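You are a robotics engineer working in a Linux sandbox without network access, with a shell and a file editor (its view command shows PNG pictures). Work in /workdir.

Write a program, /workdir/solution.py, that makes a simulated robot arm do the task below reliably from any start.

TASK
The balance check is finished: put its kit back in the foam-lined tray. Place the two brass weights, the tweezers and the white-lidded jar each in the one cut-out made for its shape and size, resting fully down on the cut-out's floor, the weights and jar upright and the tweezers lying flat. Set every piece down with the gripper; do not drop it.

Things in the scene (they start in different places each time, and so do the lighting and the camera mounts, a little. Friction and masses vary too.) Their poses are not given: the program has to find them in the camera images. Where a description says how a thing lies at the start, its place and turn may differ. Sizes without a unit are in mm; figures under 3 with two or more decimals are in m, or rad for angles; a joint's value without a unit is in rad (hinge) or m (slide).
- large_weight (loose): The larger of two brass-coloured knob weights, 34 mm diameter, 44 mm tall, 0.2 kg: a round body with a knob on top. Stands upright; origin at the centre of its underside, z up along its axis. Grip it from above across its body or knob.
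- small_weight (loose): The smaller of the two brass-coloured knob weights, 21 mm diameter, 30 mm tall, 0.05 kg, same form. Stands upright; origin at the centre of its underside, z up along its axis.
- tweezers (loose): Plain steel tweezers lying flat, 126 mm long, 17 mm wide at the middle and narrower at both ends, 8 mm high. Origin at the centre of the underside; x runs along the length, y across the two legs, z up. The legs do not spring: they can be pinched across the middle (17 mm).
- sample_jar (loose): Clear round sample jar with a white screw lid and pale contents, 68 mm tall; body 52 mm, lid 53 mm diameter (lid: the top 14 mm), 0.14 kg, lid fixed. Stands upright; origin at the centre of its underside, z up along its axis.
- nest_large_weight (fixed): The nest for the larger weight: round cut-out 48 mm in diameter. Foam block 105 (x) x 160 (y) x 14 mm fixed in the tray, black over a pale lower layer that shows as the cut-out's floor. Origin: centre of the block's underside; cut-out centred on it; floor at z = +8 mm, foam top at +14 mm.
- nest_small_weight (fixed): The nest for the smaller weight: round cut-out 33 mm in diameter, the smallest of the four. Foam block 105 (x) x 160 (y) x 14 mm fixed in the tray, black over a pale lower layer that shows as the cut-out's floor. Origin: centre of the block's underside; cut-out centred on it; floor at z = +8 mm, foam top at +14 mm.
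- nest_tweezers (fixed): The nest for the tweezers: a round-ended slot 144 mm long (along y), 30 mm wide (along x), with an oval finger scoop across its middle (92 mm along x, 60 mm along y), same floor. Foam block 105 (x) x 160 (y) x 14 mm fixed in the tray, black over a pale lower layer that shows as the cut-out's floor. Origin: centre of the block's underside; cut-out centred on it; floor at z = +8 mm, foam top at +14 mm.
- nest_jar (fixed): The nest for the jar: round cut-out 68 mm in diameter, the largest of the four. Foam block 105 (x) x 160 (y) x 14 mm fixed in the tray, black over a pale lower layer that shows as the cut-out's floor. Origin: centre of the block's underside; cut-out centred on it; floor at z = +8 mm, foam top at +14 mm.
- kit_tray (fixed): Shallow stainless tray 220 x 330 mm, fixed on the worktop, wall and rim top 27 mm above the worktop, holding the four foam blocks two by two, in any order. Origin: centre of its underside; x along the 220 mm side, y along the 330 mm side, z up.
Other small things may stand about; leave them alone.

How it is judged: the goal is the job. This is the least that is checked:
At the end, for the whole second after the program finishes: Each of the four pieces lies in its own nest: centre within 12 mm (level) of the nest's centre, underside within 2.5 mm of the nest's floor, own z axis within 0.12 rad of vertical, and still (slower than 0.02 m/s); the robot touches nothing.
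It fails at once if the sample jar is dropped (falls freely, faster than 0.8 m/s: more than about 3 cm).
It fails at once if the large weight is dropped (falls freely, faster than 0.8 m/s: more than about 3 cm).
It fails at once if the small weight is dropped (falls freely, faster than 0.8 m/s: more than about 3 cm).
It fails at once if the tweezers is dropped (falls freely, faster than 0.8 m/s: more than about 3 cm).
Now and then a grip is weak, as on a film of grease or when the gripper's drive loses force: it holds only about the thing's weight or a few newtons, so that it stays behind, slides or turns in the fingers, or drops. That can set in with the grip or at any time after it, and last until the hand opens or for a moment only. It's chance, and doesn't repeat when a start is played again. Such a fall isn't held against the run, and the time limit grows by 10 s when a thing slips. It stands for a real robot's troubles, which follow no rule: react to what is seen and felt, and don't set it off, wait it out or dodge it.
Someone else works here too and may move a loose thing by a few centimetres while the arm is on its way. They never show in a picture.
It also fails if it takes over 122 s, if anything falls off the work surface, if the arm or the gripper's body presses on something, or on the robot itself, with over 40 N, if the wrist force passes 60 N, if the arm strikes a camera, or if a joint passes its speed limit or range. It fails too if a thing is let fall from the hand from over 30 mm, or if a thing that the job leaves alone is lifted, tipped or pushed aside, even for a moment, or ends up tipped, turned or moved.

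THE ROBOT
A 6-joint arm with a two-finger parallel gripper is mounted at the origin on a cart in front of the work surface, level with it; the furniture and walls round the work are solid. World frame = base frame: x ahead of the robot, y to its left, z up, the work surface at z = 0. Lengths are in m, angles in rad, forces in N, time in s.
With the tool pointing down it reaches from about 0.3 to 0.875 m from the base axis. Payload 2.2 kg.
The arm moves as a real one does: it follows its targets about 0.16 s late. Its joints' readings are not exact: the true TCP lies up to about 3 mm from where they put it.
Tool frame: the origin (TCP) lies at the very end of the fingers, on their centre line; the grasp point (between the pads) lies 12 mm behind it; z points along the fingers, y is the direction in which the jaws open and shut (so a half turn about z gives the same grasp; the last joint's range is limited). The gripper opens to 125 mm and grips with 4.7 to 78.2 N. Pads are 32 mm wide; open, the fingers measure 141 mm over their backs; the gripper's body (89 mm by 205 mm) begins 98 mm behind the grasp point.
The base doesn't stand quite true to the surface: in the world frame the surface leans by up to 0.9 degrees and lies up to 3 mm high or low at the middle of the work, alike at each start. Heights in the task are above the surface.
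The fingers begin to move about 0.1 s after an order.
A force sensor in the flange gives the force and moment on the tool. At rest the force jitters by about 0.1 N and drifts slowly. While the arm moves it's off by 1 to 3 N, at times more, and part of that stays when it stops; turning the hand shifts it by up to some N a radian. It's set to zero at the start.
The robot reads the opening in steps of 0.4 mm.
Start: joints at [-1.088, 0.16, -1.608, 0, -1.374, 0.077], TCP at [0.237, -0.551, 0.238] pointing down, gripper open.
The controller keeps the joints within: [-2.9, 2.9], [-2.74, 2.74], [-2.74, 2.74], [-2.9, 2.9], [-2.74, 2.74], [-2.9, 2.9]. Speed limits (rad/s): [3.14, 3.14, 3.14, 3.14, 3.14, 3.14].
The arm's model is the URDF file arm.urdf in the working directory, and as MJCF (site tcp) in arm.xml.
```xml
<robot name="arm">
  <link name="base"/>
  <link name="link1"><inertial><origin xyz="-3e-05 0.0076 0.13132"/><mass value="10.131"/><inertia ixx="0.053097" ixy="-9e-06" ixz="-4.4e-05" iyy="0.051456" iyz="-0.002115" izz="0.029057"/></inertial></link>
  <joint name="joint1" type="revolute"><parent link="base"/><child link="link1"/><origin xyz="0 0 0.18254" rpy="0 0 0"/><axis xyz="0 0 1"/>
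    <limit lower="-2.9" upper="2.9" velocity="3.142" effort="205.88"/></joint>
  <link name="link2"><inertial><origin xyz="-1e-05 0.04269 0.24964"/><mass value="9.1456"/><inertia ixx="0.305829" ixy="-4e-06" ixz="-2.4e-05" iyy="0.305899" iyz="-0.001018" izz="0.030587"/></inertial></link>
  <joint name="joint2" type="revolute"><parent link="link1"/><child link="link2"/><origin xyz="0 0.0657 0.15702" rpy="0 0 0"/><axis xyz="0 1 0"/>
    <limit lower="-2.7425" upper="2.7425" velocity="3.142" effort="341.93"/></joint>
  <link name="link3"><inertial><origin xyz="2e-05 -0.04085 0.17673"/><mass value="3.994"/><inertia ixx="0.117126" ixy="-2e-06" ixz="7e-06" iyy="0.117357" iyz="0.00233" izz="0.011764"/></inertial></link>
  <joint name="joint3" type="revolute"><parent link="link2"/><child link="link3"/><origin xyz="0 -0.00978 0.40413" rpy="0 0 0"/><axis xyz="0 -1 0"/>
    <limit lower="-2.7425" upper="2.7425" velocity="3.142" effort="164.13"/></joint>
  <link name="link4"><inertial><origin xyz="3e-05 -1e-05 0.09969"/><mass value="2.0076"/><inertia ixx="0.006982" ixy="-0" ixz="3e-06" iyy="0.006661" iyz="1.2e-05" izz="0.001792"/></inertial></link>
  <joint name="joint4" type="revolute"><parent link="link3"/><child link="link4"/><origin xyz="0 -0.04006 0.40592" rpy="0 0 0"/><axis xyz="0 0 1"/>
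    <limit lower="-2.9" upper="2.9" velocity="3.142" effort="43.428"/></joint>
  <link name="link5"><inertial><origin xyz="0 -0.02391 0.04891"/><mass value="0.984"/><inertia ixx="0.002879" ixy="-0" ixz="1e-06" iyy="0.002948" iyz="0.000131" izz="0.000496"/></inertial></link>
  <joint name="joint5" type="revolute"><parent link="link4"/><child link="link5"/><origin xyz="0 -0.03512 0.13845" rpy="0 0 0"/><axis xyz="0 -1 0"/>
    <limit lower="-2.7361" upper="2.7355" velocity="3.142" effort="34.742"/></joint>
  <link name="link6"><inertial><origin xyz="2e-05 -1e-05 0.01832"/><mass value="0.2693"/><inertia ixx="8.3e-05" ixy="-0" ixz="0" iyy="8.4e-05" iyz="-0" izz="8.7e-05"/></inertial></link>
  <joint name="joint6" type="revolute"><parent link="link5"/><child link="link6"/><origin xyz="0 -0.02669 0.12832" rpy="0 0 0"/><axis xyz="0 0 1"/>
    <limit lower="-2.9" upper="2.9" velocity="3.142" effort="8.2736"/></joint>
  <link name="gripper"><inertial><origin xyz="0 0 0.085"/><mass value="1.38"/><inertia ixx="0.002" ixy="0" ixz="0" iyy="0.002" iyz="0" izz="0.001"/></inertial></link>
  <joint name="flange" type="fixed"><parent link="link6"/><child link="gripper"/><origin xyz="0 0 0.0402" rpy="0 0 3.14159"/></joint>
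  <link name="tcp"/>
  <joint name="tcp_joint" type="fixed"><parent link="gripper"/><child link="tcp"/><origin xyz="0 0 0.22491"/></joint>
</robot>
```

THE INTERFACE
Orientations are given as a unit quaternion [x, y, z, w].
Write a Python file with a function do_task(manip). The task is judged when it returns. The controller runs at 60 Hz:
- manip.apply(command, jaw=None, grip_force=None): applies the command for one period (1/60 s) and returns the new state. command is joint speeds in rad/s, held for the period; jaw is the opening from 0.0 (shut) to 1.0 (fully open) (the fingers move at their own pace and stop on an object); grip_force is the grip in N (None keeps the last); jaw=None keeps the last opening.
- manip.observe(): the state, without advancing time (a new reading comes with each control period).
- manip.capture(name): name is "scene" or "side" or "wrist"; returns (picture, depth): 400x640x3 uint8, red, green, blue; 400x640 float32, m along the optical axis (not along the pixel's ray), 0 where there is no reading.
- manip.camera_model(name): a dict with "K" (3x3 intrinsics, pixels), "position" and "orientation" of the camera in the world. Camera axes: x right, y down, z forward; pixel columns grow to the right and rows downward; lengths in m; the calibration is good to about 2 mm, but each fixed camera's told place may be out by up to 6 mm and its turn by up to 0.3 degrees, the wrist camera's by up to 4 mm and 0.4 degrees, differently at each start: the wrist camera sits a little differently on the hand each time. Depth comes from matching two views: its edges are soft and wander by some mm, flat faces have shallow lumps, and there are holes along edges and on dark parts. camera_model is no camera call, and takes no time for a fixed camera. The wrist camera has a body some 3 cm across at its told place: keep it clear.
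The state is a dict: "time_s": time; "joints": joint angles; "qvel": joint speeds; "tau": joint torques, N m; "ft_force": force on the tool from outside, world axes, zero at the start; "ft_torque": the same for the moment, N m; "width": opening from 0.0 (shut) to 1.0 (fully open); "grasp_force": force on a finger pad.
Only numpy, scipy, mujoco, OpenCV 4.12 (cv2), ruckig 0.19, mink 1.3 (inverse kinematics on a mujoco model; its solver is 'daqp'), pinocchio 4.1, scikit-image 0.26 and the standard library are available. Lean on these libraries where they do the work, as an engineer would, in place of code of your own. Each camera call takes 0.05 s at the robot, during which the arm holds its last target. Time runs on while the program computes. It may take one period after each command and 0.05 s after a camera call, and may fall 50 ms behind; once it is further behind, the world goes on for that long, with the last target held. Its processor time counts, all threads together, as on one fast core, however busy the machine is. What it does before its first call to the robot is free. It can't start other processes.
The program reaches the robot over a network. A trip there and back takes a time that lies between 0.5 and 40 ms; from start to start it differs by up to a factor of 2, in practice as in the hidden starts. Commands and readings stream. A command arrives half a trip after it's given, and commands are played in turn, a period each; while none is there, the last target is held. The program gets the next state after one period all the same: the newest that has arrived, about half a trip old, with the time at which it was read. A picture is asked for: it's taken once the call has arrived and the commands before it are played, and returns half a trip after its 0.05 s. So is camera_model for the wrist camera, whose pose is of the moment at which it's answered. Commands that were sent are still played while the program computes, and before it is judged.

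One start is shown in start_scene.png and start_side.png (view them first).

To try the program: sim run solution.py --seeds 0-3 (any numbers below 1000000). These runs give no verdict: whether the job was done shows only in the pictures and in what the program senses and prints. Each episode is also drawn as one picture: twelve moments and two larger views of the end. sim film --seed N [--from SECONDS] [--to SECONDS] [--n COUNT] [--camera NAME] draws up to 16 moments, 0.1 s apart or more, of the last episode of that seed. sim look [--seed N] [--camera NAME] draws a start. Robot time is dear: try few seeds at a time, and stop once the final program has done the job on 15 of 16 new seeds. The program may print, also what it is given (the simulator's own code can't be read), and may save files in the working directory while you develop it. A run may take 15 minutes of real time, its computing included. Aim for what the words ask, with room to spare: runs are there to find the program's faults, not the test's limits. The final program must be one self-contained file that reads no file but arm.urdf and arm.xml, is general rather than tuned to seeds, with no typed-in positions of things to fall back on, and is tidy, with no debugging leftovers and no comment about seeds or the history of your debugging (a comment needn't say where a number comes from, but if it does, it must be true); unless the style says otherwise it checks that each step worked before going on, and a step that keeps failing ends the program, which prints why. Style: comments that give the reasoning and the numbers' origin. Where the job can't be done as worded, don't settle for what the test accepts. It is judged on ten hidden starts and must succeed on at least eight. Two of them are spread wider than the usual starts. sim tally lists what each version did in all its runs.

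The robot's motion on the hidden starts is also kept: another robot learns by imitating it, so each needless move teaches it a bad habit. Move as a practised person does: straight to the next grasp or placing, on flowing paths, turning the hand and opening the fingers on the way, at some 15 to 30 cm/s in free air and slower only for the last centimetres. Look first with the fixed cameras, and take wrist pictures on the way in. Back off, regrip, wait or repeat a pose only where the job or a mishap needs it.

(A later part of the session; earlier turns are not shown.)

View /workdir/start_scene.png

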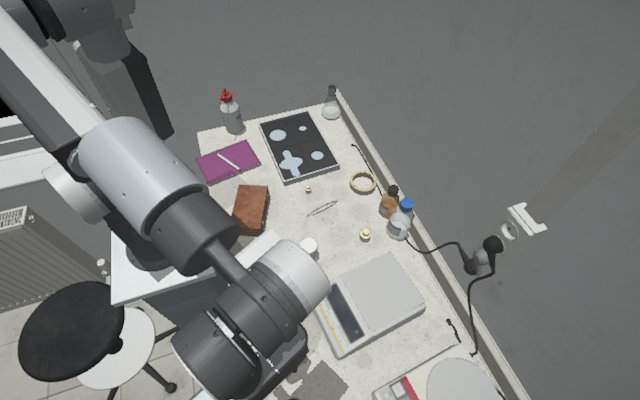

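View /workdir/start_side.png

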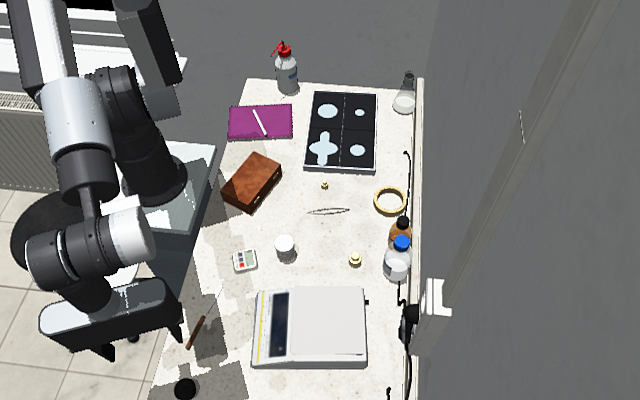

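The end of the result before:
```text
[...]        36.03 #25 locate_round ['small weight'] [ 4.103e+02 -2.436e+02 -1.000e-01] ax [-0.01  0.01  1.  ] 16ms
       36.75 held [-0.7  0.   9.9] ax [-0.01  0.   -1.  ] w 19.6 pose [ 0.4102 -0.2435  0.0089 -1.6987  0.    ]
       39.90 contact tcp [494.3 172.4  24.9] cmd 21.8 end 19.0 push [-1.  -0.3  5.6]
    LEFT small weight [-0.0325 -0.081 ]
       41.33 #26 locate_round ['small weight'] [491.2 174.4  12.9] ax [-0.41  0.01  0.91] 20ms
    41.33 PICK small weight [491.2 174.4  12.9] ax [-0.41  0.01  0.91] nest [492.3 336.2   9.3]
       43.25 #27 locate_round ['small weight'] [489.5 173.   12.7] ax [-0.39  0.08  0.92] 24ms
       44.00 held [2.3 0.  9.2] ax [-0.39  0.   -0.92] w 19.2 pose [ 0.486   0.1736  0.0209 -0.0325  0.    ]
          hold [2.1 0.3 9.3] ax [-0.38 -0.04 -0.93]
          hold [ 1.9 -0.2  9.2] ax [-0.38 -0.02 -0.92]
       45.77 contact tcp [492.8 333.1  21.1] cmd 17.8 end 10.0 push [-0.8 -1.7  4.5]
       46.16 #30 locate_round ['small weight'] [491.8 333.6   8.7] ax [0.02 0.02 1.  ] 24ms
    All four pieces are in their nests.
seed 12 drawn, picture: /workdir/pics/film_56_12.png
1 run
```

```bash
cd /workdir; wc -l solution.py; awk 'length>100{print FILENAME":"NR": "length}' solution.py | wc -l; python -m pyflakes solution.py 2>&1 | head; sed -n 1,480p solution.py
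```

```bash
cd /workdir; sed -n 481,900p solution.py
```

```text
1597 solution.py
21
"""Put the two weights, the tweezers and the jar back into their cut-outs in the foam tray.

The fixed cameras give a first fix (good to about 1 cm) on the pieces and the nests, and a height
map of everything else.  The wrist camera, calibrated on the robot's own fingers, refines piece and
nest on the way in, measures how the piece sits in the hand, and checks the result on the way out.
Motions are sums of overlapping jerk-limited strokes, so corners are rounded and a correction can
be added to a move that is under way.

Units: m, rad, N, s.  A hand pose is (x, y, z, yaw, pitch) of the TCP; at pitch 0 it points down.
"""
from collections import deque
from dataclasses import dataclass
from itertools import permutations

import cv2
import mink
import mujoco
import numpy as np
import ruckig
from scipy import ndimage, optimize
from scipy.spatial.transform import Rotation

cv2.setNumThreads(1)  # processor time is charged for all threads together

DT = 1 / 60
UP = np.array([0.0, 0.0, 1.0])

# The hand, from the task's description.
MAX_OPENING = 0.125
PAD_HALF_WIDTH = 0.016
FINGER_THICKNESS = 0.008        # (141 - 125) / 2 mm
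BODY_HALF = (0.0445, 0.1025)
BODY_BEHIND_TCP = 0.110         # 98 + 12 mm
CAPTURE_TIME = 0.05
# The fingers as the wrist camera shows them, averaged over 36 starts so that its mounting error
# cancels: tool x of the face towards the camera, and tool z of the step at the pad's upper end.
FINGER_FRONT = 0.0156
PAD_STEP = -0.0638

# The tray.  Heights are above the worktop: the blocks' 8 and 14 mm plus the tray's bottom, which
# measures 3 mm in the wrist camera.
FLOOR, FOAM, RIM = 0.011, 0.017, 0.027
RIM_BEARING = 0.024                     # height at which things were felt to rest on the rim
RIM_HALF = np.array([0.1082, 0.1632])   # to the rim's crest, measured; the tray is 220 x 330 mm
BLOCK = np.array([0.107, 0.162])        # pitch of the 105 x 160 mm blocks, measured

# 20 N is several times what the heaviest piece (2 N) needs, yet lets a piece that meets something
# slide in the fingers before the wrist's 60 N limit is near.
GRIP_FORCE = 20.0
TOUCH_FORCE = 4.0               # above the sensor's 1 to 3 N of error in motion
BUMP_FORCE = 15.0               # turning the hand shifts the reading by up to 10 N a radian
CRUISE, CLIMB, SINK, CREEP = 0.26, 0.20, 0.14, 0.012    # m/s
TURN_RATE = 1.1                 # rad/s
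FINGER_GAP = 0.010              # either side of a piece; the open fingers still fit the scoop
HEADROOM = 0.010                # least height over anything that is passed
ROUNDING = 0.015                # further height, used to round the path's corners
LOOK_HEIGHT = 0.16              # from here the wrist camera takes in about 0.55 x 0.35 m
SHORT = 0.002                   # a set-down aims this high, and feels its way from there
MAX_LEAN = 1.0                  # of the hand; its body then clears the bench by 2 cm
SHIFTED = 0.015                 # further off than the fixed cameras err, so it has been moved
TOPPLED = 0.7                   # a round piece that leans more than this is on its side
ATTEMPTS = 7                    # per piece


class Mishap(Exception):
    """A step did not work; the piece is looked for and tried again."""


class GiveUp(Exception):
    """The job cannot go on."""


class NoRoom(GiveUp):
    """The hand does not fit in where it has to go."""


# ---------------------------------------------------------------------------------- the pieces

@dataclass
class Pose:
    """Centre of a piece's underside, and its axis (the tweezers' length, else its own z)."""
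    base: np.ndarray
    axis: np.ndarray

    def moved(self, rotation, shift):
        return Pose(rotation @ self.base + shift, rotation @ self.axis)


class Piece:
    """What is known of a piece: its shape, how to hold it, and where it is."""

    def __init__(self, name, height, width, tip_height, nest_radius=None, shoulder=None, knob=None):
        self.name, self.height, self.width, self.knob = name, height, width, knob
        self.tip_height = tip_height    # of the fingertips over the underside, when gripped
        self.nest_radius = nest_radius
        self.round = nest_radius is not None
        self.pose = None
        self.sure = False               # that the pose is more than a guess
        self.done = False
        if self.round:
            r, top = width / 2, (knob or width) / 2
            self.shoulder = shoulder = shoulder or height
            self.profile = np.array([(0, 0), (r, 0), (r, shoulder), (top, shoulder), (top, height),
                                     (0, height)])
            self._tabulate_distance()

    TABLE_CELL, TABLE_HALF = 0.00025, 400

    def _tabulate_distance(self):
        """Signed distance to the turned profile, over (height, radius)."""
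        outline = np.vstack([self.profile, self.profile[::-1] * (-1, 1)])
        solid = np.zeros((3 * self.TABLE_HALF, 2 * self.TABLE_HALF), np.uint8)
        cv2.fillPoly(solid, [np.int32(np.round(outline / self.TABLE_CELL) + self.TABLE_HALF)], 1)
        self._table = signed_distance(solid) * self.TABLE_CELL

    def distance(self, points, pose):
        """Signed distance of points from a round piece's surface."""
        offset = points - pose.base
        along = offset @ pose.axis
        radial = np.linalg.norm(offset - along[:, None] * pose.axis, axis=1)
        cells = np.array([along, radial]) / self.TABLE_CELL + self.TABLE_HALF
        return ndimage.map_coordinates(self._table, cells, order=1, mode="nearest")

    def hull(self, pose):
        """Points that outline the piece."""
        if not self.round:
            side = np.cross(UP, pose.axis)
            flat = pose.base + LEGS[::2, :1] * pose.axis + LEGS[::2, 1:] * side
            return np.vstack([flat, flat + self.height * UP])
        u, v = perpendiculars(pose.axis)
        turn = np.linspace(0, 2 * np.pi, 12, endpoint=False)[:, None]
        ring = np.cos(turn) * u + np.sin(turn) * v
        return np.vstack([pose.base + r * ring + h * pose.axis for r, h in self.profile[1:-1]])

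    def tilt(self, pose):
        """How far the piece is from upright, or the tweezers from level."""
        rise = np.clip(pose.axis[2], -1, 1)
        return np.arccos(rise) if self.round else abs(np.arcsin(rise))

    def cut_out_distance(self, x, y):
        """Signed distance from the edge of the piece's cut-out, in the nest's frame."""
        if self.round:
            return np.hypot(x, y) - self.nest_radius
        slot = np.hypot(x, np.maximum(abs(y) - 0.057, 0)) - 0.015      # 144 x 30 mm
        scale = np.hypot(x / 0.046, y / 0.030) + 1e-9                   # oval, 92 x 60 mm
        return np.minimum(slot, (scale - 1) * scale / (np.hypot(x / 0.046 ** 2, y / 0.030 ** 2) + 1e-9))


@dataclass
class Tray:
    centre: np.ndarray      # of its underside
    yaw: float
    blocks: dict            # for each piece, its nest's place in the tray's frame

    def nest(self, piece):
        """Centre of the floor of a piece's cut-out."""
        return self.centre + np.r_[turn2d(self.yaw) @ self.blocks[piece], FLOOR]

    def local(self, points):
        return (points[..., :2] - self.centre[:2]) @ turn2d(self.yaw)

    def beyond_rim(self, points):
        return (abs(self.local(points)) - RIM_HALF).max(-1)


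def make_pieces():
    """Shoulder heights and knob diameters are measured with the wrist camera.  The weights are
    held by the body with the tips 3 to 4 mm clear of the 6 mm deep foam; the jar by its lid, well
    above its centre of mass; the tweezers with the tips just off the worktop."""
    return [Piece("large weight", 0.044, 0.034, 0.010, 0.024, shoulder=0.028, knob=0.021),
            Piece("small weight", 0.030, 0.021, 0.009, 0.0165, shoulder=0.019, knob=0.012),
            Piece("jar", 0.068, 0.053, 0.030, 0.034),
            Piece("tweezers", 0.008, 0.017, 0.0015)]


# Centre lines of the tweezers' legs: two shallow arcs, 126 mm long and 17 mm over their backs.
_ALONG = np.linspace(-0.062, 0.062, 32)
_ACROSS = 0.001 + 0.0065 * (1 - (_ALONG / 0.063) ** 2)
LEGS = np.vstack([np.c_[_ALONG, _ACROSS], np.c_[_ALONG, -_ACROSS]])


# ------------------------------------------------------------------------------------ geometry

def signed_distance(solid):
    """Distance in cells from the edge of a mask, negative inside."""
    solid = np.uint8(solid)
    outside = cv2.distanceTransform(1 - solid, cv2.DIST_L2, 5)
    inside = cv2.distanceTransform(solid, cv2.DIST_L2, 5)
    return np.where(solid, 0.5 - inside, outside - 0.5)


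def perpendiculars(axis):
    u = np.cross(axis, UP if abs(axis[2]) < 0.9 else (1.0, 0.0, 0.0))
    u /= np.linalg.norm(u)
    return u, np.cross(axis, u)


def heading(angle):
    return np.array([np.cos(angle), np.sin(angle), 0.0])


def turn2d(angle):
    return np.array([[np.cos(angle), -np.sin(angle)], [np.sin(angle), np.cos(angle)]])


def hand_rotation(pose):
    """Tool axes in the world, for one hand pose or many."""
    return Rotation.from_euler("ZY", np.asarray(pose)[..., 3:5]).as_matrix() * (1, -1, -1)


def placed(points, poses):
    """Tool-frame points in the world, for each of many hand poses."""
    return points @ hand_rotation(poses).transpose(0, 2, 1) + poses[:, None, :3]


def lattice(xs, ys, zs):
    return np.stack(np.meshgrid(xs, ys, zs), -1).reshape(-1, 3)


def fingertips(opening):
    """Tool-frame points on the ends of the fingers."""
    out = opening / 2 + np.array([0, FINGER_THICKNESS])
    return lattice(np.linspace(-PAD_HALF_WIDTH, PAD_HALF_WIDTH, 5), np.r_[out, -out], [0.0])


def box(size):
    return np.ones((int(size) | 1,) * 2, np.uint8)


def disc(size):
    return cv2.getStructuringElement(cv2.MORPH_ELLIPSE, (round(size) | 1,) * 2)


def clusters(points, gap):
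    """Split points into groups that lie more than about `gap` apart, seen from above."""
    if len(points) == 0:
        return []
    cells = np.int32((points[:, :2] - points[:, :2].min(0)) / (gap / 2))
    grid = np.zeros(cells.max(0) + 1, np.uint8)
    grid[tuple(cells.T)] = 1
    count, labels = cv2.connectedComponents(cv2.dilate(grid, np.ones((2, 2), np.uint8)))
    labels = labels[tuple(cells.T)]
    return [points[labels == k] for k in range(1, count)]


def span(points):
    """Diameter of the smallest circle round the points, seen from above."""
    return 2 * cv2.minEnclosingCircle(np.float32(points[:, :2] * 1000))[1] / 1000


class View:
    """One picture with its depth as world points."""

    def __init__(self, picture, depth, intrinsics, rotation, position):
        self.picture, self.K = picture, intrinsics
        self.depth = cv2.medianBlur(depth, 3)   # also closes single-pixel holes
        self.valid = self.depth > 0
        # Soft edges leave points in mid-air; they are where the depth jumps within 3 pixels.
        jump = cv2.morphologyEx(self.depth, cv2.MORPH_GRADIENT, box(3))
        self.clean = self.valid & (jump < np.minimum(0.03 * self.depth, 0.02))
        self.hand = np.zeros_like(self.valid)
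        self.set_pose(rotation, position)

    def set_pose(self, rotation, position):
        self.rotation, self.position = rotation, position
        self.points = self.points_in(rotation, position)
        self.z = np.ascontiguousarray(self.points[..., 2])

    def points_in(self, rotation, position):
        """The depth image as points in a frame in which the camera has the given pose."""
        rows, cols = self.depth.shape
        d = self.depth
        scaled = cv2.merge([d * np.arange(cols, dtype=np.float32),
                            d * np.arange(rows, dtype=np.float32)[:, None], d])
        return cv2.transform(scaled, np.c_[rotation @ np.linalg.inv(self.K), position])

    def project(self, points):
        """Pixel coordinates and depths of world points."""
        seen = (points - self.position) @ self.rotation @ self.K.T
        return seen[:, :2] / seen[:, 2:], seen[:, 2]

    def colour_at(self, points):
        """Colours of points that this view has seen."""
        cols, rows = np.int32(np.round(self.project(points)[0])).T
        return np.float32(self.picture[rows, cols])

    def around(self, centre, radius):
        """Mask of the pixels whose points are within a level distance of a place."""
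        dx = self.points[..., 0] - np.float32(centre[0])
        dy = self.points[..., 1] - np.float32(centre[1])
        return self.valid & (dx * dx + dy * dy < radius ** 2)

    def pixels(self, length, place):
        """Size in pixels of a length at a place."""
        return length * self.K[0, 0] / self.project(place[None])[1][0]

    def from_above(self, image, centre, half, cell, yaw=0.0):
        """Resample an image on the level plane through `centre`: a square of 2 half + 1 cells,
        whose columns run along `yaw` and whose rows a quarter turn on."""
        ex, ey = heading(yaw) * cell, heading(yaw + np.pi / 2) * cell
        corner = centre - half * (ex + ey)
        homography = self.K @ self.rotation.T @ np.c_[ex, ey, corner - self.position]
        return cv2.warpPerspective(np.float32(image), homography, (2 * half + 1,) * 2,
                                   flags=cv2.INTER_LINEAR | cv2.WARP_INVERSE_MAP)


def level_of(heights, expected):
    """Height of a flat surface near the expected one, or None if little of it shows."""
    for window in (0.006, 0.002):
        near = heights[abs(heights - expected) < window]
        if len(near) < 200:
            return None
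        expected = float(np.median(near))
    return expected


def match_tweezers(ridges, cell, angles, combine=np.minimum):
    """Best place of the two legs on a map of thin ridges (0 to 1): score, offset, angle.

    Ridges beside and between the legs count against, and by default the weaker leg decides, so
    that neither a single line (a cable, the rim) nor a speckled patch passes for the tweezers."""
    half = int(0.066 / cell)
    best = (-np.inf, None, None)
    left = LEGS[:len(LEGS) // 2]
    fine = np.c_[np.linspace(-0.062, 0.062, 128), np.zeros(128)]
    fine[:, 1] = np.interp(fine[:, 0], *left.T)
    flank = np.vstack([fine + (0, 0.007), fine[40:-40] * (1, 0)])
    smooth = cv2.GaussianBlur(ridges, (0, 0), 0.0012 / cell)
    for angle in angles:
        scores = []
        for side in (1, -1):
            kernel = np.zeros((2 * half + 1,) * 2, np.float32)
            for line, sign in ((fine, 1), (flank, -1)):
                at = np.int32(np.round(line * (1, side) @ turn2d(angle).T / cell)) + half
                np.add.at(kernel, (at[:, 1], at[:, 0]), sign / len(line))
            scores.append(cv2.matchTemplate(smooth, kernel, cv2.TM_CCORR))
        _, score, _, at = cv2.minMaxLoc(combine(*scores))
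        if score > best[0]:
            best = (score, (np.array(at) + half - len(ridges) // 2) * cell, angle)
    return best


def match_cut_out(piece, inside, cell):
    """Best place of a cut-out's edge on a map that is high in it and low on the foam, in the
    nest's axes: score (the mean step across the edge) and offset from the map's middle."""
    band = 0.004
    reach = (piece.nest_radius if piece.round else 0.072) + band
    half = int(reach / cell) + 1
    y, x = np.mgrid[-half:half + 1, -half:half + 1] * cell
    distance = piece.cut_out_distance(x, y)
    inner, outer = (distance < 0) & (distance > -band), (distance > 0) & (distance < band)
    kernel = np.float32(inner / inner.sum() - outer / outer.sum())
    scores = cv2.GaussianBlur(cv2.matchTemplate(inside, kernel, cv2.TM_CCORR), (0, 0), 1)
    _, score, _, at = cv2.minMaxLoc(scores)
    return score, (np.array(at) + half - len(inside) // 2) * cell


# --------------------------------------------------------------------------- the fixed cameras

REACH = (0.25, 0.875)   # of the arm, with 5 cm to spare on the inside


def in_reach(points):
    distance = np.hypot(points[..., 0], points[..., 1])
    return (points[..., 0] > 0.2) & (distance > REACH[0]) & (distance < REACH[1])


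def fixed_view(manip, name, skeleton):
    """A fixed camera's view, levelled so that the worktop is z = 0, with the arm marked."""
    model = manip.camera_model(name)
    view = View(*manip.capture(name), model["K"],
                Rotation.from_quat(model["orientation"]).as_matrix(), model["position"])
    top = view.points[view.clean & in_reach(view.points) & (abs(view.z) < 0.02)][::7]
    rows = np.c_[top[:, :2], np.ones(len(top))]
    keep = np.ones(len(top), bool)
    for window in (0.010, 0.006, 0.004, 0.003):     # narrow down to the depth's noise
        plane = np.linalg.lstsq(rows[keep], top[keep, 2], rcond=None)[0]
        keep = abs(top[:, 2] - rows @ plane) < window
    middle = top[keep].mean(0)
    right = Rotation.align_vectors([UP], [(-plane[0], -plane[1], 1)])[0].as_matrix()
    view.set_pose(right @ view.rotation, right @ (view.position - middle) + middle * (1, 1, 0))

    raised = view.valid & (view.z > 0.03)
    high = view.points[raised]
    near_arm = np.zeros(len(high), bool)
    for point in np.float32(skeleton):
        near_arm |= ((high - point) ** 2).sum(1) < 0.16 ** 2    # covers the hand and the housings
    view.hand[raised] = near_arm
    view.hand = cv2.dilate(np.uint8(view.hand), box(7)) > 0
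    return view


def find_tray(view, pieces):
    """The tray, with the block that belongs to each piece; None if it is not seen."""
    colour = np.float32(cv2.blur(view.picture, (3, 3)))
    grey = colour.mean(2)
    worktop = np.median(grey[in_reach(view.points) & (abs(view.z) < 0.004)])
    height = cv2.blur(view.z, (5, 5))
    foam = (view.valid & in_reach(view.points) & (abs(height - FOAM) < 0.009)
            & (grey < 0.5 * worktop) & (np.ptp(colour, axis=2) < 12 + 0.15 * grey))
    foam = cv2.morphologyEx(np.uint8(foam), cv2.MORPH_OPEN, box(3)) > 0
    groups = clusters(view.points[foam], 0.016)
    if not groups:
        return None
    centre, size, degrees = cv2.minAreaRect(np.float32(max(groups, key=len)[:, :2] * 1000))
    if abs(np.sort(size) / 1000 - 2 * BLOCK).max() > 0.04:
        return None
    yaw = np.radians(degrees) + (np.pi / 2 if size[0] > size[1] else 0)
    yaw = (yaw + np.pi / 2) % np.pi - np.pi / 2

    # Try each cut-out in each block.  On a log scale the edge is as strong in shadow as in light.
    shade = np.log(np.float32(view.picture).mean(2) + 8)
    grid = np.array([(-1, -1), (-1, 1), (1, -1), (1, 1)]) * BLOCK / 2
    scores, places = np.zeros((4, 4)), np.zeros((4, 4, 2))
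    for j, block in enumerate(np.array(centre) / 1000 + grid @ turn2d(yaw).T):
        for i, piece in enumerate(pieces):
            half = int(1000 * (piece.nest_radius or 0.072)) + 20     # searches 15 mm each way
            patch = view.from_above(shade, np.r_[block, (FLOOR + FOAM) / 2], half, 0.001, yaw)
            scores[i, j], offset = match_cut_out(piece, patch, 0.001)
            places[i, j] = block + turn2d(yaw) @ offset
    which, where = optimize.linear_sum_assignment(scores, maximize=True)
    if scores[which, where].min() < 0.15:
        return None
    nests = places[which, where]
    centre = nests.mean(0)
    yaw = np.angle(np.sum((nests - centre) @ (1, 1j) * np.conj(grid[where] @ (1, 1j))))
    return Tray(np.r_[centre, 0], yaw, dict(zip(pieces, grid[where])))


def is_brass(colour):
    """Yellow: blue is well down on green, and red less far up on it (wood and amber are redder)."""
    red, green, blue = np.moveaxis(colour, -1, 0)
    return (green - blue > 0.1 * green) & (red - green < 0.8 * (green - blue))


def untinted(view):
    """A fixed camera's picture relative to the worktop's colour, which takes out the light's."""
    worktop = view.picture[view.valid & in_reach(view.points) & (abs(view.z) < 0.004)]
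    return (np.float32(view.picture) + 1) / np.float32(np.median(worktop[::7], axis=0))


def spot_round(view, piece):
    """First fix on an upright round piece: (how much it looks like it, pose), or None."""
    usable = view.valid & in_reach(view.points) & ~view.hand
    colour = untinted(view)
    if piece.knob:
        mask = is_brass(colour) & (view.z > 0.005) & (view.z < 0.06)
    else:
        mask = (abs(colour[..., 0] - colour[..., 2]) < 0.2) & (abs(view.z - piece.height) < 0.009)
    best = None
    for group in clusters(view.points[usable & mask], 0.008):
        if len(group) < 8 or not 0.5 * piece.width < span(group) < piece.width + 0.025:
            continue
        centre = np.median(group, axis=0)
        close = view.around(centre, piece.width / 2)
        # The piece stands alone: most of a ring round it is bare worktop.
        ring = view.around(centre, piece.width / 2 + 0.025) & ~view.around(
            centre, piece.width / 2 + 0.010)
        if close.sum() < 8 or ring.sum() < 8:
            continue
        bare = np.mean(view.z[ring] < 0.010)
        top = np.percentile(view.z[close], 92)
        # Soft depth takes about 5 mm off a knob's height at this distance.
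        error = abs(top - piece.height + (0.005 if piece.knob else 0))
        likeness = bare - error / 0.020
        if error < 0.010 and bare > 0.4 and (best is None or likeness > best[0]):
            best = (likeness, Pose(centre * (1, 1, 0), UP))
    return best


def spot_tweezers(view):
    """First fix on the tweezers, which are too thin for the fixed cameras' depth: two dark lines
    on a flat part of the worktop.  Returns (score, pose)."""
    shade = np.log(np.float32(view.picture).mean(2) + 8)
    lines = np.clip(cv2.morphologyEx(shade, cv2.MORPH_BLACKHAT, box(3)) / 0.15, 0, 1)
    colour = cv2.blur(untinted(view), (3, 3))
    elsewhere = ((abs(cv2.blur(view.z, (3, 3))) > 0.009) | ~view.valid | ~in_reach(view.points)
                 | (np.ptp(colour, axis=2) > 0.3 * colour.max(2)))     # raised, or coloured
    lines[cv2.dilate(np.uint8(elsewhere), box(5)) > 0] = 0
    cell, middle = 0.002, np.array([np.mean(REACH), 0, 0.004])
```

```text
    ridges = view.from_above(lines, middle, int(0.42 / cell), cell)
    score, offset, angle = match_tweezers(ridges, cell, np.radians(np.arange(0, 180, 4)))
    return score, Pose(np.r_[middle[:2] + offset, 0], heading(angle))


def spot(views, piece):
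    """A piece's pose from the fixed camera that shows it best, or None, and whether it is sure."""
    found = []
    for view in views:
        sighting = spot_round(view, piece) if piece.round else spot_tweezers(view)
        if sighting is not None and sighting[0] > 0.17:     # stains and shadows score up to this
            found.append(sighting)
            if sighting[0] > (0.8 if piece.round else 0.4):
                return sighting[1], True
    if not found:
        return None, False
    agree = len(found) == 2 and np.linalg.norm(found[0][1].base - found[1][1].base) < 0.03
    score, pose = max(found, key=lambda sighting: sighting[0])
    return pose, agree or score > (0.55 if piece.round else 0.3)


class Surroundings:
    """Height map of the bench, for choosing grasps and the height at which to travel."""

    CELL, ORIGIN, SHAPE = 0.005, np.array([0.1, -0.8]), (180, 320)

    def __init__(self, views, pieces, tray):
        self.pieces = pieces
        self.fixed = np.zeros(self.SHAPE, np.float32)
        for view in views:
            hidden = np.uint8(view.hand)
            for piece in pieces:    # the pieces move, so they are drawn in afresh each time
                if piece.round and piece.sure:
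                    outline = cv2.convexHull(np.int32(view.project(piece.hull(piece.pose))[0]))
                    cv2.fillConvexPoly(hidden, outline, 1)
                    cv2.polylines(hidden, [outline], True, 1, 9)
            points = view.points[view.clean & (hidden == 0) & (view.z > 0.010) & (view.z < 0.45)]
            np.maximum.at(self.fixed, self.cells(points), points[:, 2])
        self.fixed = cv2.morphologyEx(self.fixed, cv2.MORPH_CLOSE, box(3))
        # The thin rim is blurred away in the depth, so the tray is drawn from its description.
        places = np.indices(self.SHAPE).transpose(1, 2, 0) * self.CELL + self.ORIGIN
        beyond = tray.beyond_rim(places)
        self.fixed[beyond < 0] = FOAM
        rim = abs(beyond) < self.CELL
        self.fixed[rim] = np.maximum(self.fixed[rim], RIM)

    def cells(self, points):
        index = np.int32(np.round((points[..., :2] - self.ORIGIN) / self.CELL))
        return tuple(np.clip(index[..., k], 0, self.SHAPE[k] - 1) for k in (0, 1))

    def heights(self, without, wander=0.0):
        """The map with the pieces drawn in; those still loose may have been moved by `wander`."""
        heights = self.fixed.copy()
        for piece in self.pieces:
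            if piece is not without and piece.pose is not None:
                hull = piece.hull(piece.pose)
                layer = np.zeros_like(heights)
                outline = cv2.convexHull(np.stack(self.cells(hull)[::-1], 1))
                cv2.fillConvexPoly(layer, outline, float(hull[:, 2].max()))
                if not piece.done:
                    layer = cv2.dilate(layer, disc(2 * wander / self.CELL))
                heights = np.maximum(heights, layer)
        return heights

    def clearance(self, poses, points, without):
        """For each hand pose, the least level distance of the tool-frame points from anything
        that stands as high as they are."""
        heights, world = self.heights(without), placed(points, poses)
        levels = np.int32(np.maximum(world[..., 2], 0.005) / 0.005)
        rows, cols = self.cells(world)
        gaps = np.zeros(levels.shape)
        for level in np.unique(levels):
            here = levels == level
            gaps[here] = signed_distance(heights > level * 0.005)[rows[here], cols[here]]
        return gaps.min(1) * self.CELL

    def lowest_safe(self, poses, points, without):
        """For each hand pose, the lowest TCP height at which the points pass over everything
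        within 1 cm, which is about the map's error."""
        heights = cv2.dilate(self.heights(without, wander=0.03), disc(0.02 / self.CELL))
        world = placed(points, poses * (1, 1, 0, 1, 1))
        return (heights[self.cells(world)] - world[..., 2]).max(1) + HEADROOM


# ---------------------------------------------------------------------------- the wrist camera

def fit_round(view, piece, points, axis):
    """Fit a round piece to points, starting from an axis: (quality from 0 to 1, pose)."""
    points = np.float64(points[::len(points) // 300 + 1])
    along = points @ axis
    if axis[2] > 0.8:       # the top face shows
        top = points[along > np.percentile(along, 97) - 0.003].mean(0)
        middle = top - axis * piece.height / 2
    else:                   # the near side shows
        middle = points.mean(0)
        away = middle - view.position
        middle = middle + away / np.linalg.norm(away) * 0.35 * piece.width
    u, v = perpendiculars(axis)

    def pose_of(x):
        leaning = axis + x[3] * u + x[4] * v
        leaning = leaning / np.linalg.norm(leaning)
        return Pose(middle + x[:3] * 0.01 - leaning * piece.height / 2, leaning)

    def residuals(x):   # in mm; the last five keep what the points leave open near its start
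        return np.r_[1000 * piece.distance(points, pose_of(x)), 4 * x]

    # Starting away from zero keeps the relative difference step larger than the table's rounding.
    result = optimize.least_squares(lambda x: residuals(x - 1), np.ones(5), loss="cauchy",
                                    diff_step=0.01, max_nfev=15, xtol=1e-3, ftol=1e-3)
    pose = pose_of(result.x - 1)
    explained = np.mean(abs(piece.distance(points, pose)) < 0.0018)
    # Nor may the camera see through where the piece is meant to be.
    hull = piece.hull(pose)
    pixels, depths = view.project(hull + 0.25 * (hull.mean(0) - hull))
    cols, rows = np.int32(np.round(pixels)).T
    shown = (cols >= 0) & (cols < view.depth.shape[1]) & (rows >= 0) & (rows < view.depth.shape[0])
    solid = np.zeros(len(hull), bool)
    solid[shown] = view.depth[rows[shown], cols[shown]] < depths[shown] + 0.004
    return explained * solid.mean(), pose


def best_fit(view, piece, points, axes):
    """The pose that fits best of those reached from several starting axes, or None."""
    best = (0.75, None)     # a true fit explains nearly all of its points
    for axis in axes:
        best = max(best, fit_round(view, piece, points, axis), key=lambda fit: fit[0])
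        if best[0] > 0.9:
            break
    return best[1]


def locate_round(view, piece, near, radius, any_way_up, bench):
    """A round piece's pose within a radius of a place, or None."""
    # What sticks up from its surroundings and is no wider than the piece.  Hidden parts count as
    # foam, lest the strip of foam that shows between the fingers seem to stick up.
    hand = cv2.dilate(np.uint8(view.hand), box(9)) > 0      # with its soft edge
    z = np.where(view.valid & ~hand, view.z, np.float32(FOAM))
    size = view.pixels(1.5 * piece.width, near + piece.height * UP)
    ground = cv2.morphologyEx(cv2.morphologyEx(z, cv2.MORPH_CLOSE, box(7)), cv2.MORPH_OPEN, box(size))
    mask = (z - ground > 0.35 * piece.width) & (z < RIM + 1.3 * piece.height) & ~hand
    mask = cv2.morphologyEx(np.uint8(mask), cv2.MORPH_OPEN, box(view.pixels(0.006, near))) > 0
    points = view.points[mask & view.clean & view.around(near, radius + piece.width)]
    groups = [g for g in clusters(points, 0.004)
              if len(g) > 60 and 0.6 * piece.width < span(g) < 1.2 * np.hypot(piece.width, piece.height)]
    if piece.knob:
        groups = [g for g in groups if is_brass(view.colour_at(g)).mean() > 0.5]
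    else:   # the bottles are much like the jar, but they are on the map
        tall = cv2.dilate(bench.fixed, disc(0.03 / bench.CELL)) > piece.height + 0.012
        groups = [g for g in groups if tall[bench.cells(g)].mean() < 0.5]
    for other in bench.pieces:
        if other is not piece and other.round and other.done:
            groups = [g for g in groups if np.median(other.distance(g[::10], other.pose)) > 0.004]
    for group in sorted(groups, key=lambda g: np.linalg.norm(g.mean(0)[:2] - near[:2]))[:4]:
        axes = [UP]
        if any_way_up:
            axes += [heading(angle) for angle in np.arange(8) * np.pi / 4]
        pose = best_fit(view, piece, group, axes)
        # At rest it stands or lies, give or take the edge of something that it leans on.
        if (pose is not None and (piece.tilt(pose) < 0.6 or abs(pose.axis[2]) < 0.45)
                and stands_alone(view, piece, pose, hand)):
            return lid_up(piece, pose, group)
    return None


def stands_alone(view, piece, pose, hand):
    """Whether a fit rests on the bench and is not part of something larger, such as a box's corner
    or the other weight's knob: there is air round its upper half, and no more brass beside it."""
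    hull = piece.hull(pose)
    middle = hull.mean(0)
    points = view.points[view.around(middle, piece.height + 0.01) & view.clean & ~hand][::3]
    brass = is_brass(view.colour_at(points)) & (points[:, 2] > 0.004) & bool(piece.knob)
    points = points[brass | (points[:, 2] > middle[2])]
    distance = piece.distance(points, pose)
    crowded = np.sum((distance > 0.003) & (distance < 0.009)) > 0.15 * np.sum(abs(distance) < 0.002)
    return -0.008 < hull[:, 2].min() < RIM + 0.002 and not crowded


def lid_up(piece, pose, points):
    """The jar fits on its side either way round.  Its lid, 14 mm deep, is the end at which the
    side steps out by half a millimetre; shadows make its colour useless for this."""
    if piece.knob or piece.tilt(pose) < TOPPLED:
        return pose
    along, proud = (points - pose.base) @ pose.axis, piece.distance(points, pose)

    def step(depth):
        lid, body = proud[abs(depth - 0.009) < 0.003], proud[abs(depth - 0.017) < 0.002]
        return np.median(lid) - np.median(body) if min(len(lid), len(body)) > 20 else 0.0003

    if step(along) > step(piece.height - along):
        return Pose(pose.base + pose.axis * piece.height, -pose.axis)
    return pose


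def locate_tweezers(view, near, radius, angles, tray, combine=np.minimum):
    """The tweezers' pose within a radius of a place, or None.  The legs show in the wrist camera's
    depth as two ridges, whatever the light."""
    z = cv2.blur(view.z, (3, 3))
    ground = cv2.morphologyEx(z, cv2.MORPH_OPEN, box(view.pixels(0.008, near)))
    ridges = np.clip((z - ground - 0.0008) / 0.002, 0, 1)
    spoilt = view.hand | ~view.valid | (z > RIM + 0.025)
    high = z > FOAM + 0.003     # the tray's rim is a ridge too
    spoilt[high] |= abs(tray.beyond_rim(view.points[high])) < 0.008
    spoilt = cv2.dilate(np.uint8(spoilt), box(7))
    ridges[spoilt > 0] = 0

    cell, level = 0.002, near + 0.005 * UP
    coarse = view.from_above(cv2.blur(ridges, (3, 3)), level, int((radius + 0.066) / cell), cell)
    score, offset, angle = match_tweezers(coarse, cell, angles, combine)
    if score < 0.2:
        return None
    level[:2] += offset

    def legs(x):
        flat = LEGS @ turn2d(angle + x[2] / 60).T + x[:2] / 1000
        return view.project(level + np.c_[flat, np.zeros(len(flat))])[0].T[::-1]

    smooth = cv2.GaussianBlur(ridges, (0, 0), view.pixels(0.0012, near))
    x = optimize.minimize(lambda x: -ndimage.map_coordinates(smooth, legs(x), order=1).mean(),
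                          np.zeros(3), method="Nelder-Mead",
                          options=dict(initial_simplex=np.vstack([np.zeros(3), 2 * np.eye(3)]),
                                       xatol=0.1, fatol=1e-3)).x
    # The underside is level with the highest stretch of what the legs lie on.
    under = ndimage.map_coordinates(cv2.blur(ground, (5, 5)), legs(x), order=0)
    on_ridge = ndimage.map_coordinates(ridges, legs(x), order=1) > 0.3
    shown = ndimage.map_coordinates(spoilt, legs(x), order=0, cval=1) == 0
    if on_ridge.mean() < 0.35 or on_ridge.sum() < 0.65 * shown.sum():
        return None
    support = np.percentile(under[on_ridge], 70) + 0.0004
    centre, along, slope = level + np.r_[x[:2] / 1000, 0], heading(angle + x[2] / 60), 0.0
    # After a fall they may lie across the tray's rim, with the longer part's tip down.
    stations = LEGS[:len(LEGS) // 2, 0]
    inside = tray.beyond_rim(centre + stations[:, None] * along) < 0
    if inside[0] != inside[-1]:
        crossing = stations[np.argmax(inside != inside[0])]
        tip = -np.copysign(stations[-1], crossing)
        low = tray.centre[2] + FOAM * inside[0 if tip < 0 else -1]
        slope = (tray.centre[2] + RIM_BEARING - low) / (crossing - tip)
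        support = low - slope * tip
    # A wrong guess of the height has slid the place along the line of sight.
    ray = centre - view.position
    seen = view.position + ray * (support + 0.005 - view.position[2]) / ray[2]
    return Pose(np.r_[seen[:2], support], (along + slope * UP) / np.hypot(1, slope))


def locate_tray(view, tray, near):
    """The tray's pose refined on its rim and the edges of its cut-outs, or None if too little of
    them shows.  It is fitted as a whole because the hand hides the very nest that it is heading
    for.  The height is taken from the foam about `near`."""
    close = view.points[view.around(near, 0.08) & view.clean][::3]
    on_foam = tray.beyond_rim(close) < -0.005
    for piece, block in tray.blocks.items():
        on_foam &= piece.cut_out_distance(*(tray.local(close) - block).T) > 0.005
    foam = level_of(close[on_foam, 2], tray.centre[2] + FOAM)
    if foam is None:
        return None
    over = view.z - foam
    blocked = cv2.dilate(np.uint8(~view.valid | (over > RIM - FOAM + 0.004)), box(7)) > 0
    rim = view.points[view.clean & ~blocked & (over > RIM - FOAM - 0.0025)]
    rim = rim[abs(tray.beyond_rim(rim)) < 0.02]
    sight = rim - view.position     # the side of the bead that shows is some 1.5 mm before its axis
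    rim = rim + 0.0015 * sight / np.linalg.norm(sight, axis=1, keepdims=True)
    edge = view.points[view.clean & ~blocked & (abs(over + 0.003) < 0.0008)]
    owners = np.array([abs(piece.cut_out_distance(*(tray.local(edge) - block).T))
                       for piece, block in tray.blocks.items()])
    close = (owners.min(0) < 0.02) & (tray.beyond_rim(edge) < -0.004)
    step = (len(rim) + close.sum()) // 500 + 1
    rim, edge, owners = rim[::step], edge[close][::step], owners.argmin(0)[close][::step]
    if len(rim) + len(edge) < 100:
        return None

    def tray_of(x):     # mm, mm, and about mm at the rim
        return Tray(np.r_[tray.centre[:2] + (x[:2] - 10) / 1000, foam - FOAM],
                    tray.yaw + (x[2] - 10) / 150, tray.blocks)

    def residuals(x):
        guess = tray_of(x)
        local = guess.local(edge)
        parts = [piece.cut_out_distance(*(local[owners == k] - block).T)
                 for k, (piece, block) in enumerate(tray.blocks.items())]
        return 1000 * np.concatenate([guess.beyond_rim(rim), *parts])

    x = np.full(3, 10.0)
    for scale in (5.0, 1.0):
        result = optimize.least_squares(residuals, x, loss="cauchy", f_scale=scale, max_nfev=12,
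                                        xtol=1e-3, ftol=1e-3)
        x = result.x
    fitting = abs(result.fun) < 2
    # Enough points must pin each direction: one straight side alone would let the tray slide.
    slopes = optimize.approx_fprime(x, residuals, 0.01)[fitting]
    if fitting.mean() < 0.6 or np.linalg.eigvalsh(slopes.T @ slopes)[0] < 8:
        return None
    return tray_of(x)


def held_round(view, piece, expected, floor):
    """The pose of a round piece between the pads, or None.  `floor`: height of what is beneath."""
    x, y, z = view.in_tool.transpose(2, 0, 1)
    between = (view.clean & (abs(y) < piece.width / 2 - 0.001) & (z > -0.07) & (z < 0.08)
               & (abs(x) < 0.075) & ~view.hand & (view.z > floor + 0.003))
    groups = [g for g in clusters(view.points[between], 0.004) if len(g) > 60]
    if not groups:
        return None
    nearest = min(groups, key=lambda g: np.linalg.norm(g.mean(0) - view.tool_position))
    jaw_axis = view.tool_rotation[:, 1]
    return best_fit(view, piece, nearest, [Rotation.from_rotvec(jaw_axis * turn).apply(expected.axis)
                                           for turn in (0, 0.6, -0.6, 1.2, -1.2)])


def held_tweezers(view, expected):
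    """The pose of the tweezers between the pads, or None.  In mid-air the legs' depth is wrong, but
    they still show as lines before the background; where these end tells a slide and a turn."""
    behind = cv2.morphologyEx(view.depth, cv2.MORPH_CLOSE, box(9))
    lines = np.clip((behind - view.depth - 0.001) / 0.005, 0, 1) * ~view.hand
    lines = cv2.GaussianBlur(lines, (0, 0), 1.5)
    forward, jaw_axis, _ = view.tool_rotation.T
    slides, turns = (a.ravel() for a in np.meshgrid(np.arange(-10, 11) * 0.002, np.arange(-20, 21) * 0.05))
    axes = Rotation.from_rotvec(turns[:, None] * jaw_axis).apply(expected.axis)
    bases = expected.base + slides[:, None] * forward
    # The legs, and a stretch beyond either end that must be empty.
    beyond = np.c_[np.linspace(0.068, 0.080, 6), np.zeros(6)]
    shape = np.vstack([LEGS, beyond, -beyond])
    weights = np.r_[np.ones(len(LEGS)), -np.ones(2 * len(beyond))] / len(LEGS)
    points = (bases[:, None] + 0.005 * UP + shape[:, :1] * axes[:, None] + shape[:, 1:] * jaw_axis)
    pixels = view.project(points.reshape(-1, 3))[0]
    scores = ndimage.map_coordinates(lines, pixels.T[::-1], order=0).reshape(len(turns), -1) @ weights
    best = np.argmax(scores - 0.1 * abs(turns) - 2 * abs(slides))      # a change has to earn its place
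    return Pose(bases[best], axes[best]) if scores[best] > 0.3 else None


# ------------------------------------------------------------------------------------- the arm

def stroke(distance, speed, acceleration):
    """Share of a rest-to-rest move that is done after each period, jerk-limited."""
    if abs(distance) < 1e-5:
        return np.ones(1)
    wanted = ruckig.InputParameter(1)
    wanted.current_position, wanted.target_position = [0.0], [abs(distance)]
    wanted.max_velocity, wanted.max_acceleration = [speed], [acceleration]
    wanted.max_jerk = [8 * acceleration]
    path = ruckig.Trajectory(1)
    ruckig.Ruckig(1).calculate(wanted, path)
    times = np.minimum(np.arange(1, np.ceil(path.duration / DT) + 1) * DT, path.duration)
    return np.array([path.at_time(t)[0][0] for t in times]) / abs(distance)


def padded(series, length):
    """A series continued to a length with its last entry."""
    return series[np.minimum(np.arange(length), len(series) - 1)]


def superposed(plan, change, shares, delay=0):
    """A plan with one more stroke added, which starts `delay` periods after its first pose."""
    shares = np.r_[np.zeros(delay + 1), shares]
    length = max(len(plan), len(shares))
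    return padded(plan, length) + padded(shares, length)[:, None] * change


def level_stroke(change):
    """Shares of a move across the bench, with the hand turning on the way."""
    distance = max(np.linalg.norm(change[:2]), abs(change[3:]).max() * CRUISE / TURN_RATE)
    return stroke(distance, CRUISE, 0.6)


def vertical(change):
    return np.array([0, 0, change, 0, 0.0])


class Arm:
    """Plays a plan of hand poses, one a period, and keeps the wrist camera calibrated."""

    def __init__(self, manip):
        self.model = mujoco.MjModel.from_xml_path("arm.xml")
        self.data = mujoco.MjData(self.model)
        self.target = mink.Configuration(self.model)
        self.task = mink.FrameTask("tcp", "site", position_cost=1.0, orientation_cost=1.0)
        self.limits = [mink.ConfigurationLimit(self.model, min_distance_from_limits=0.05),
                       mink.VelocityLimit(self.model, {f"joint{k}": 2.2 for k in range(1, 7)})]
        self.manip = manip
        self.state = manip.observe()
        self.target.update(self.state["joints"])
        self.forces = deque([self.state["ft_force"]], maxlen=24)
        self.jaw = MAX_OPENING
        rotation, position = self.tool()
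        self.plan = np.array([[*position, np.arctan2(rotation[1, 0], rotation[0, 0]), 0.0]])
        self.calibrate()

    def tool(self, joints=None):
        """Measured rotation and position of the TCP."""
        self.data.qpos[:] = self.state["joints"] if joints is None else joints
        mujoco.mj_kinematics(self.model, self.data)
        return self.data.site_xmat[0].reshape(3, 3).copy(), self.data.site_xpos[0].copy()

    def skeleton(self):
        """Points along the links, down to the fingers."""
        joints = np.vstack([self.tool()[1], self.data.xpos[::-1]])
        return np.vstack([np.linspace(a, b, int(np.linalg.norm(b - a) / 0.06) + 2)[:-1]
                          for a, b in zip(joints, joints[1:])])

    @property
    def pose(self):
        """The hand pose commanded last."""
        return self.plan[0]

    @property
    def opening(self):
        return self.state["width"] * MAX_OPENING

    def calibrate(self):
        """Take the wrist camera's told mounting, and shift it so that the open fingers appear
        where they are.  This takes its error of up to 4 mm down to about 1 mm near the TCP."""
        model = self.manip.camera_model("wrist")
        rotation, position = self.tool()
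        self.K = model["K"]
        self.mount_rotation = rotation.T @ Rotation.from_quat(model["orientation"]).as_matrix()
        self.mount = rotation.T @ (model["position"] - position)
        view = self.look()
        x, y, z = view.in_tool[view.valid & (view.depth < 0.26)].T
        lower = (z > -0.05) & (z < -0.012)
        errors = []
```

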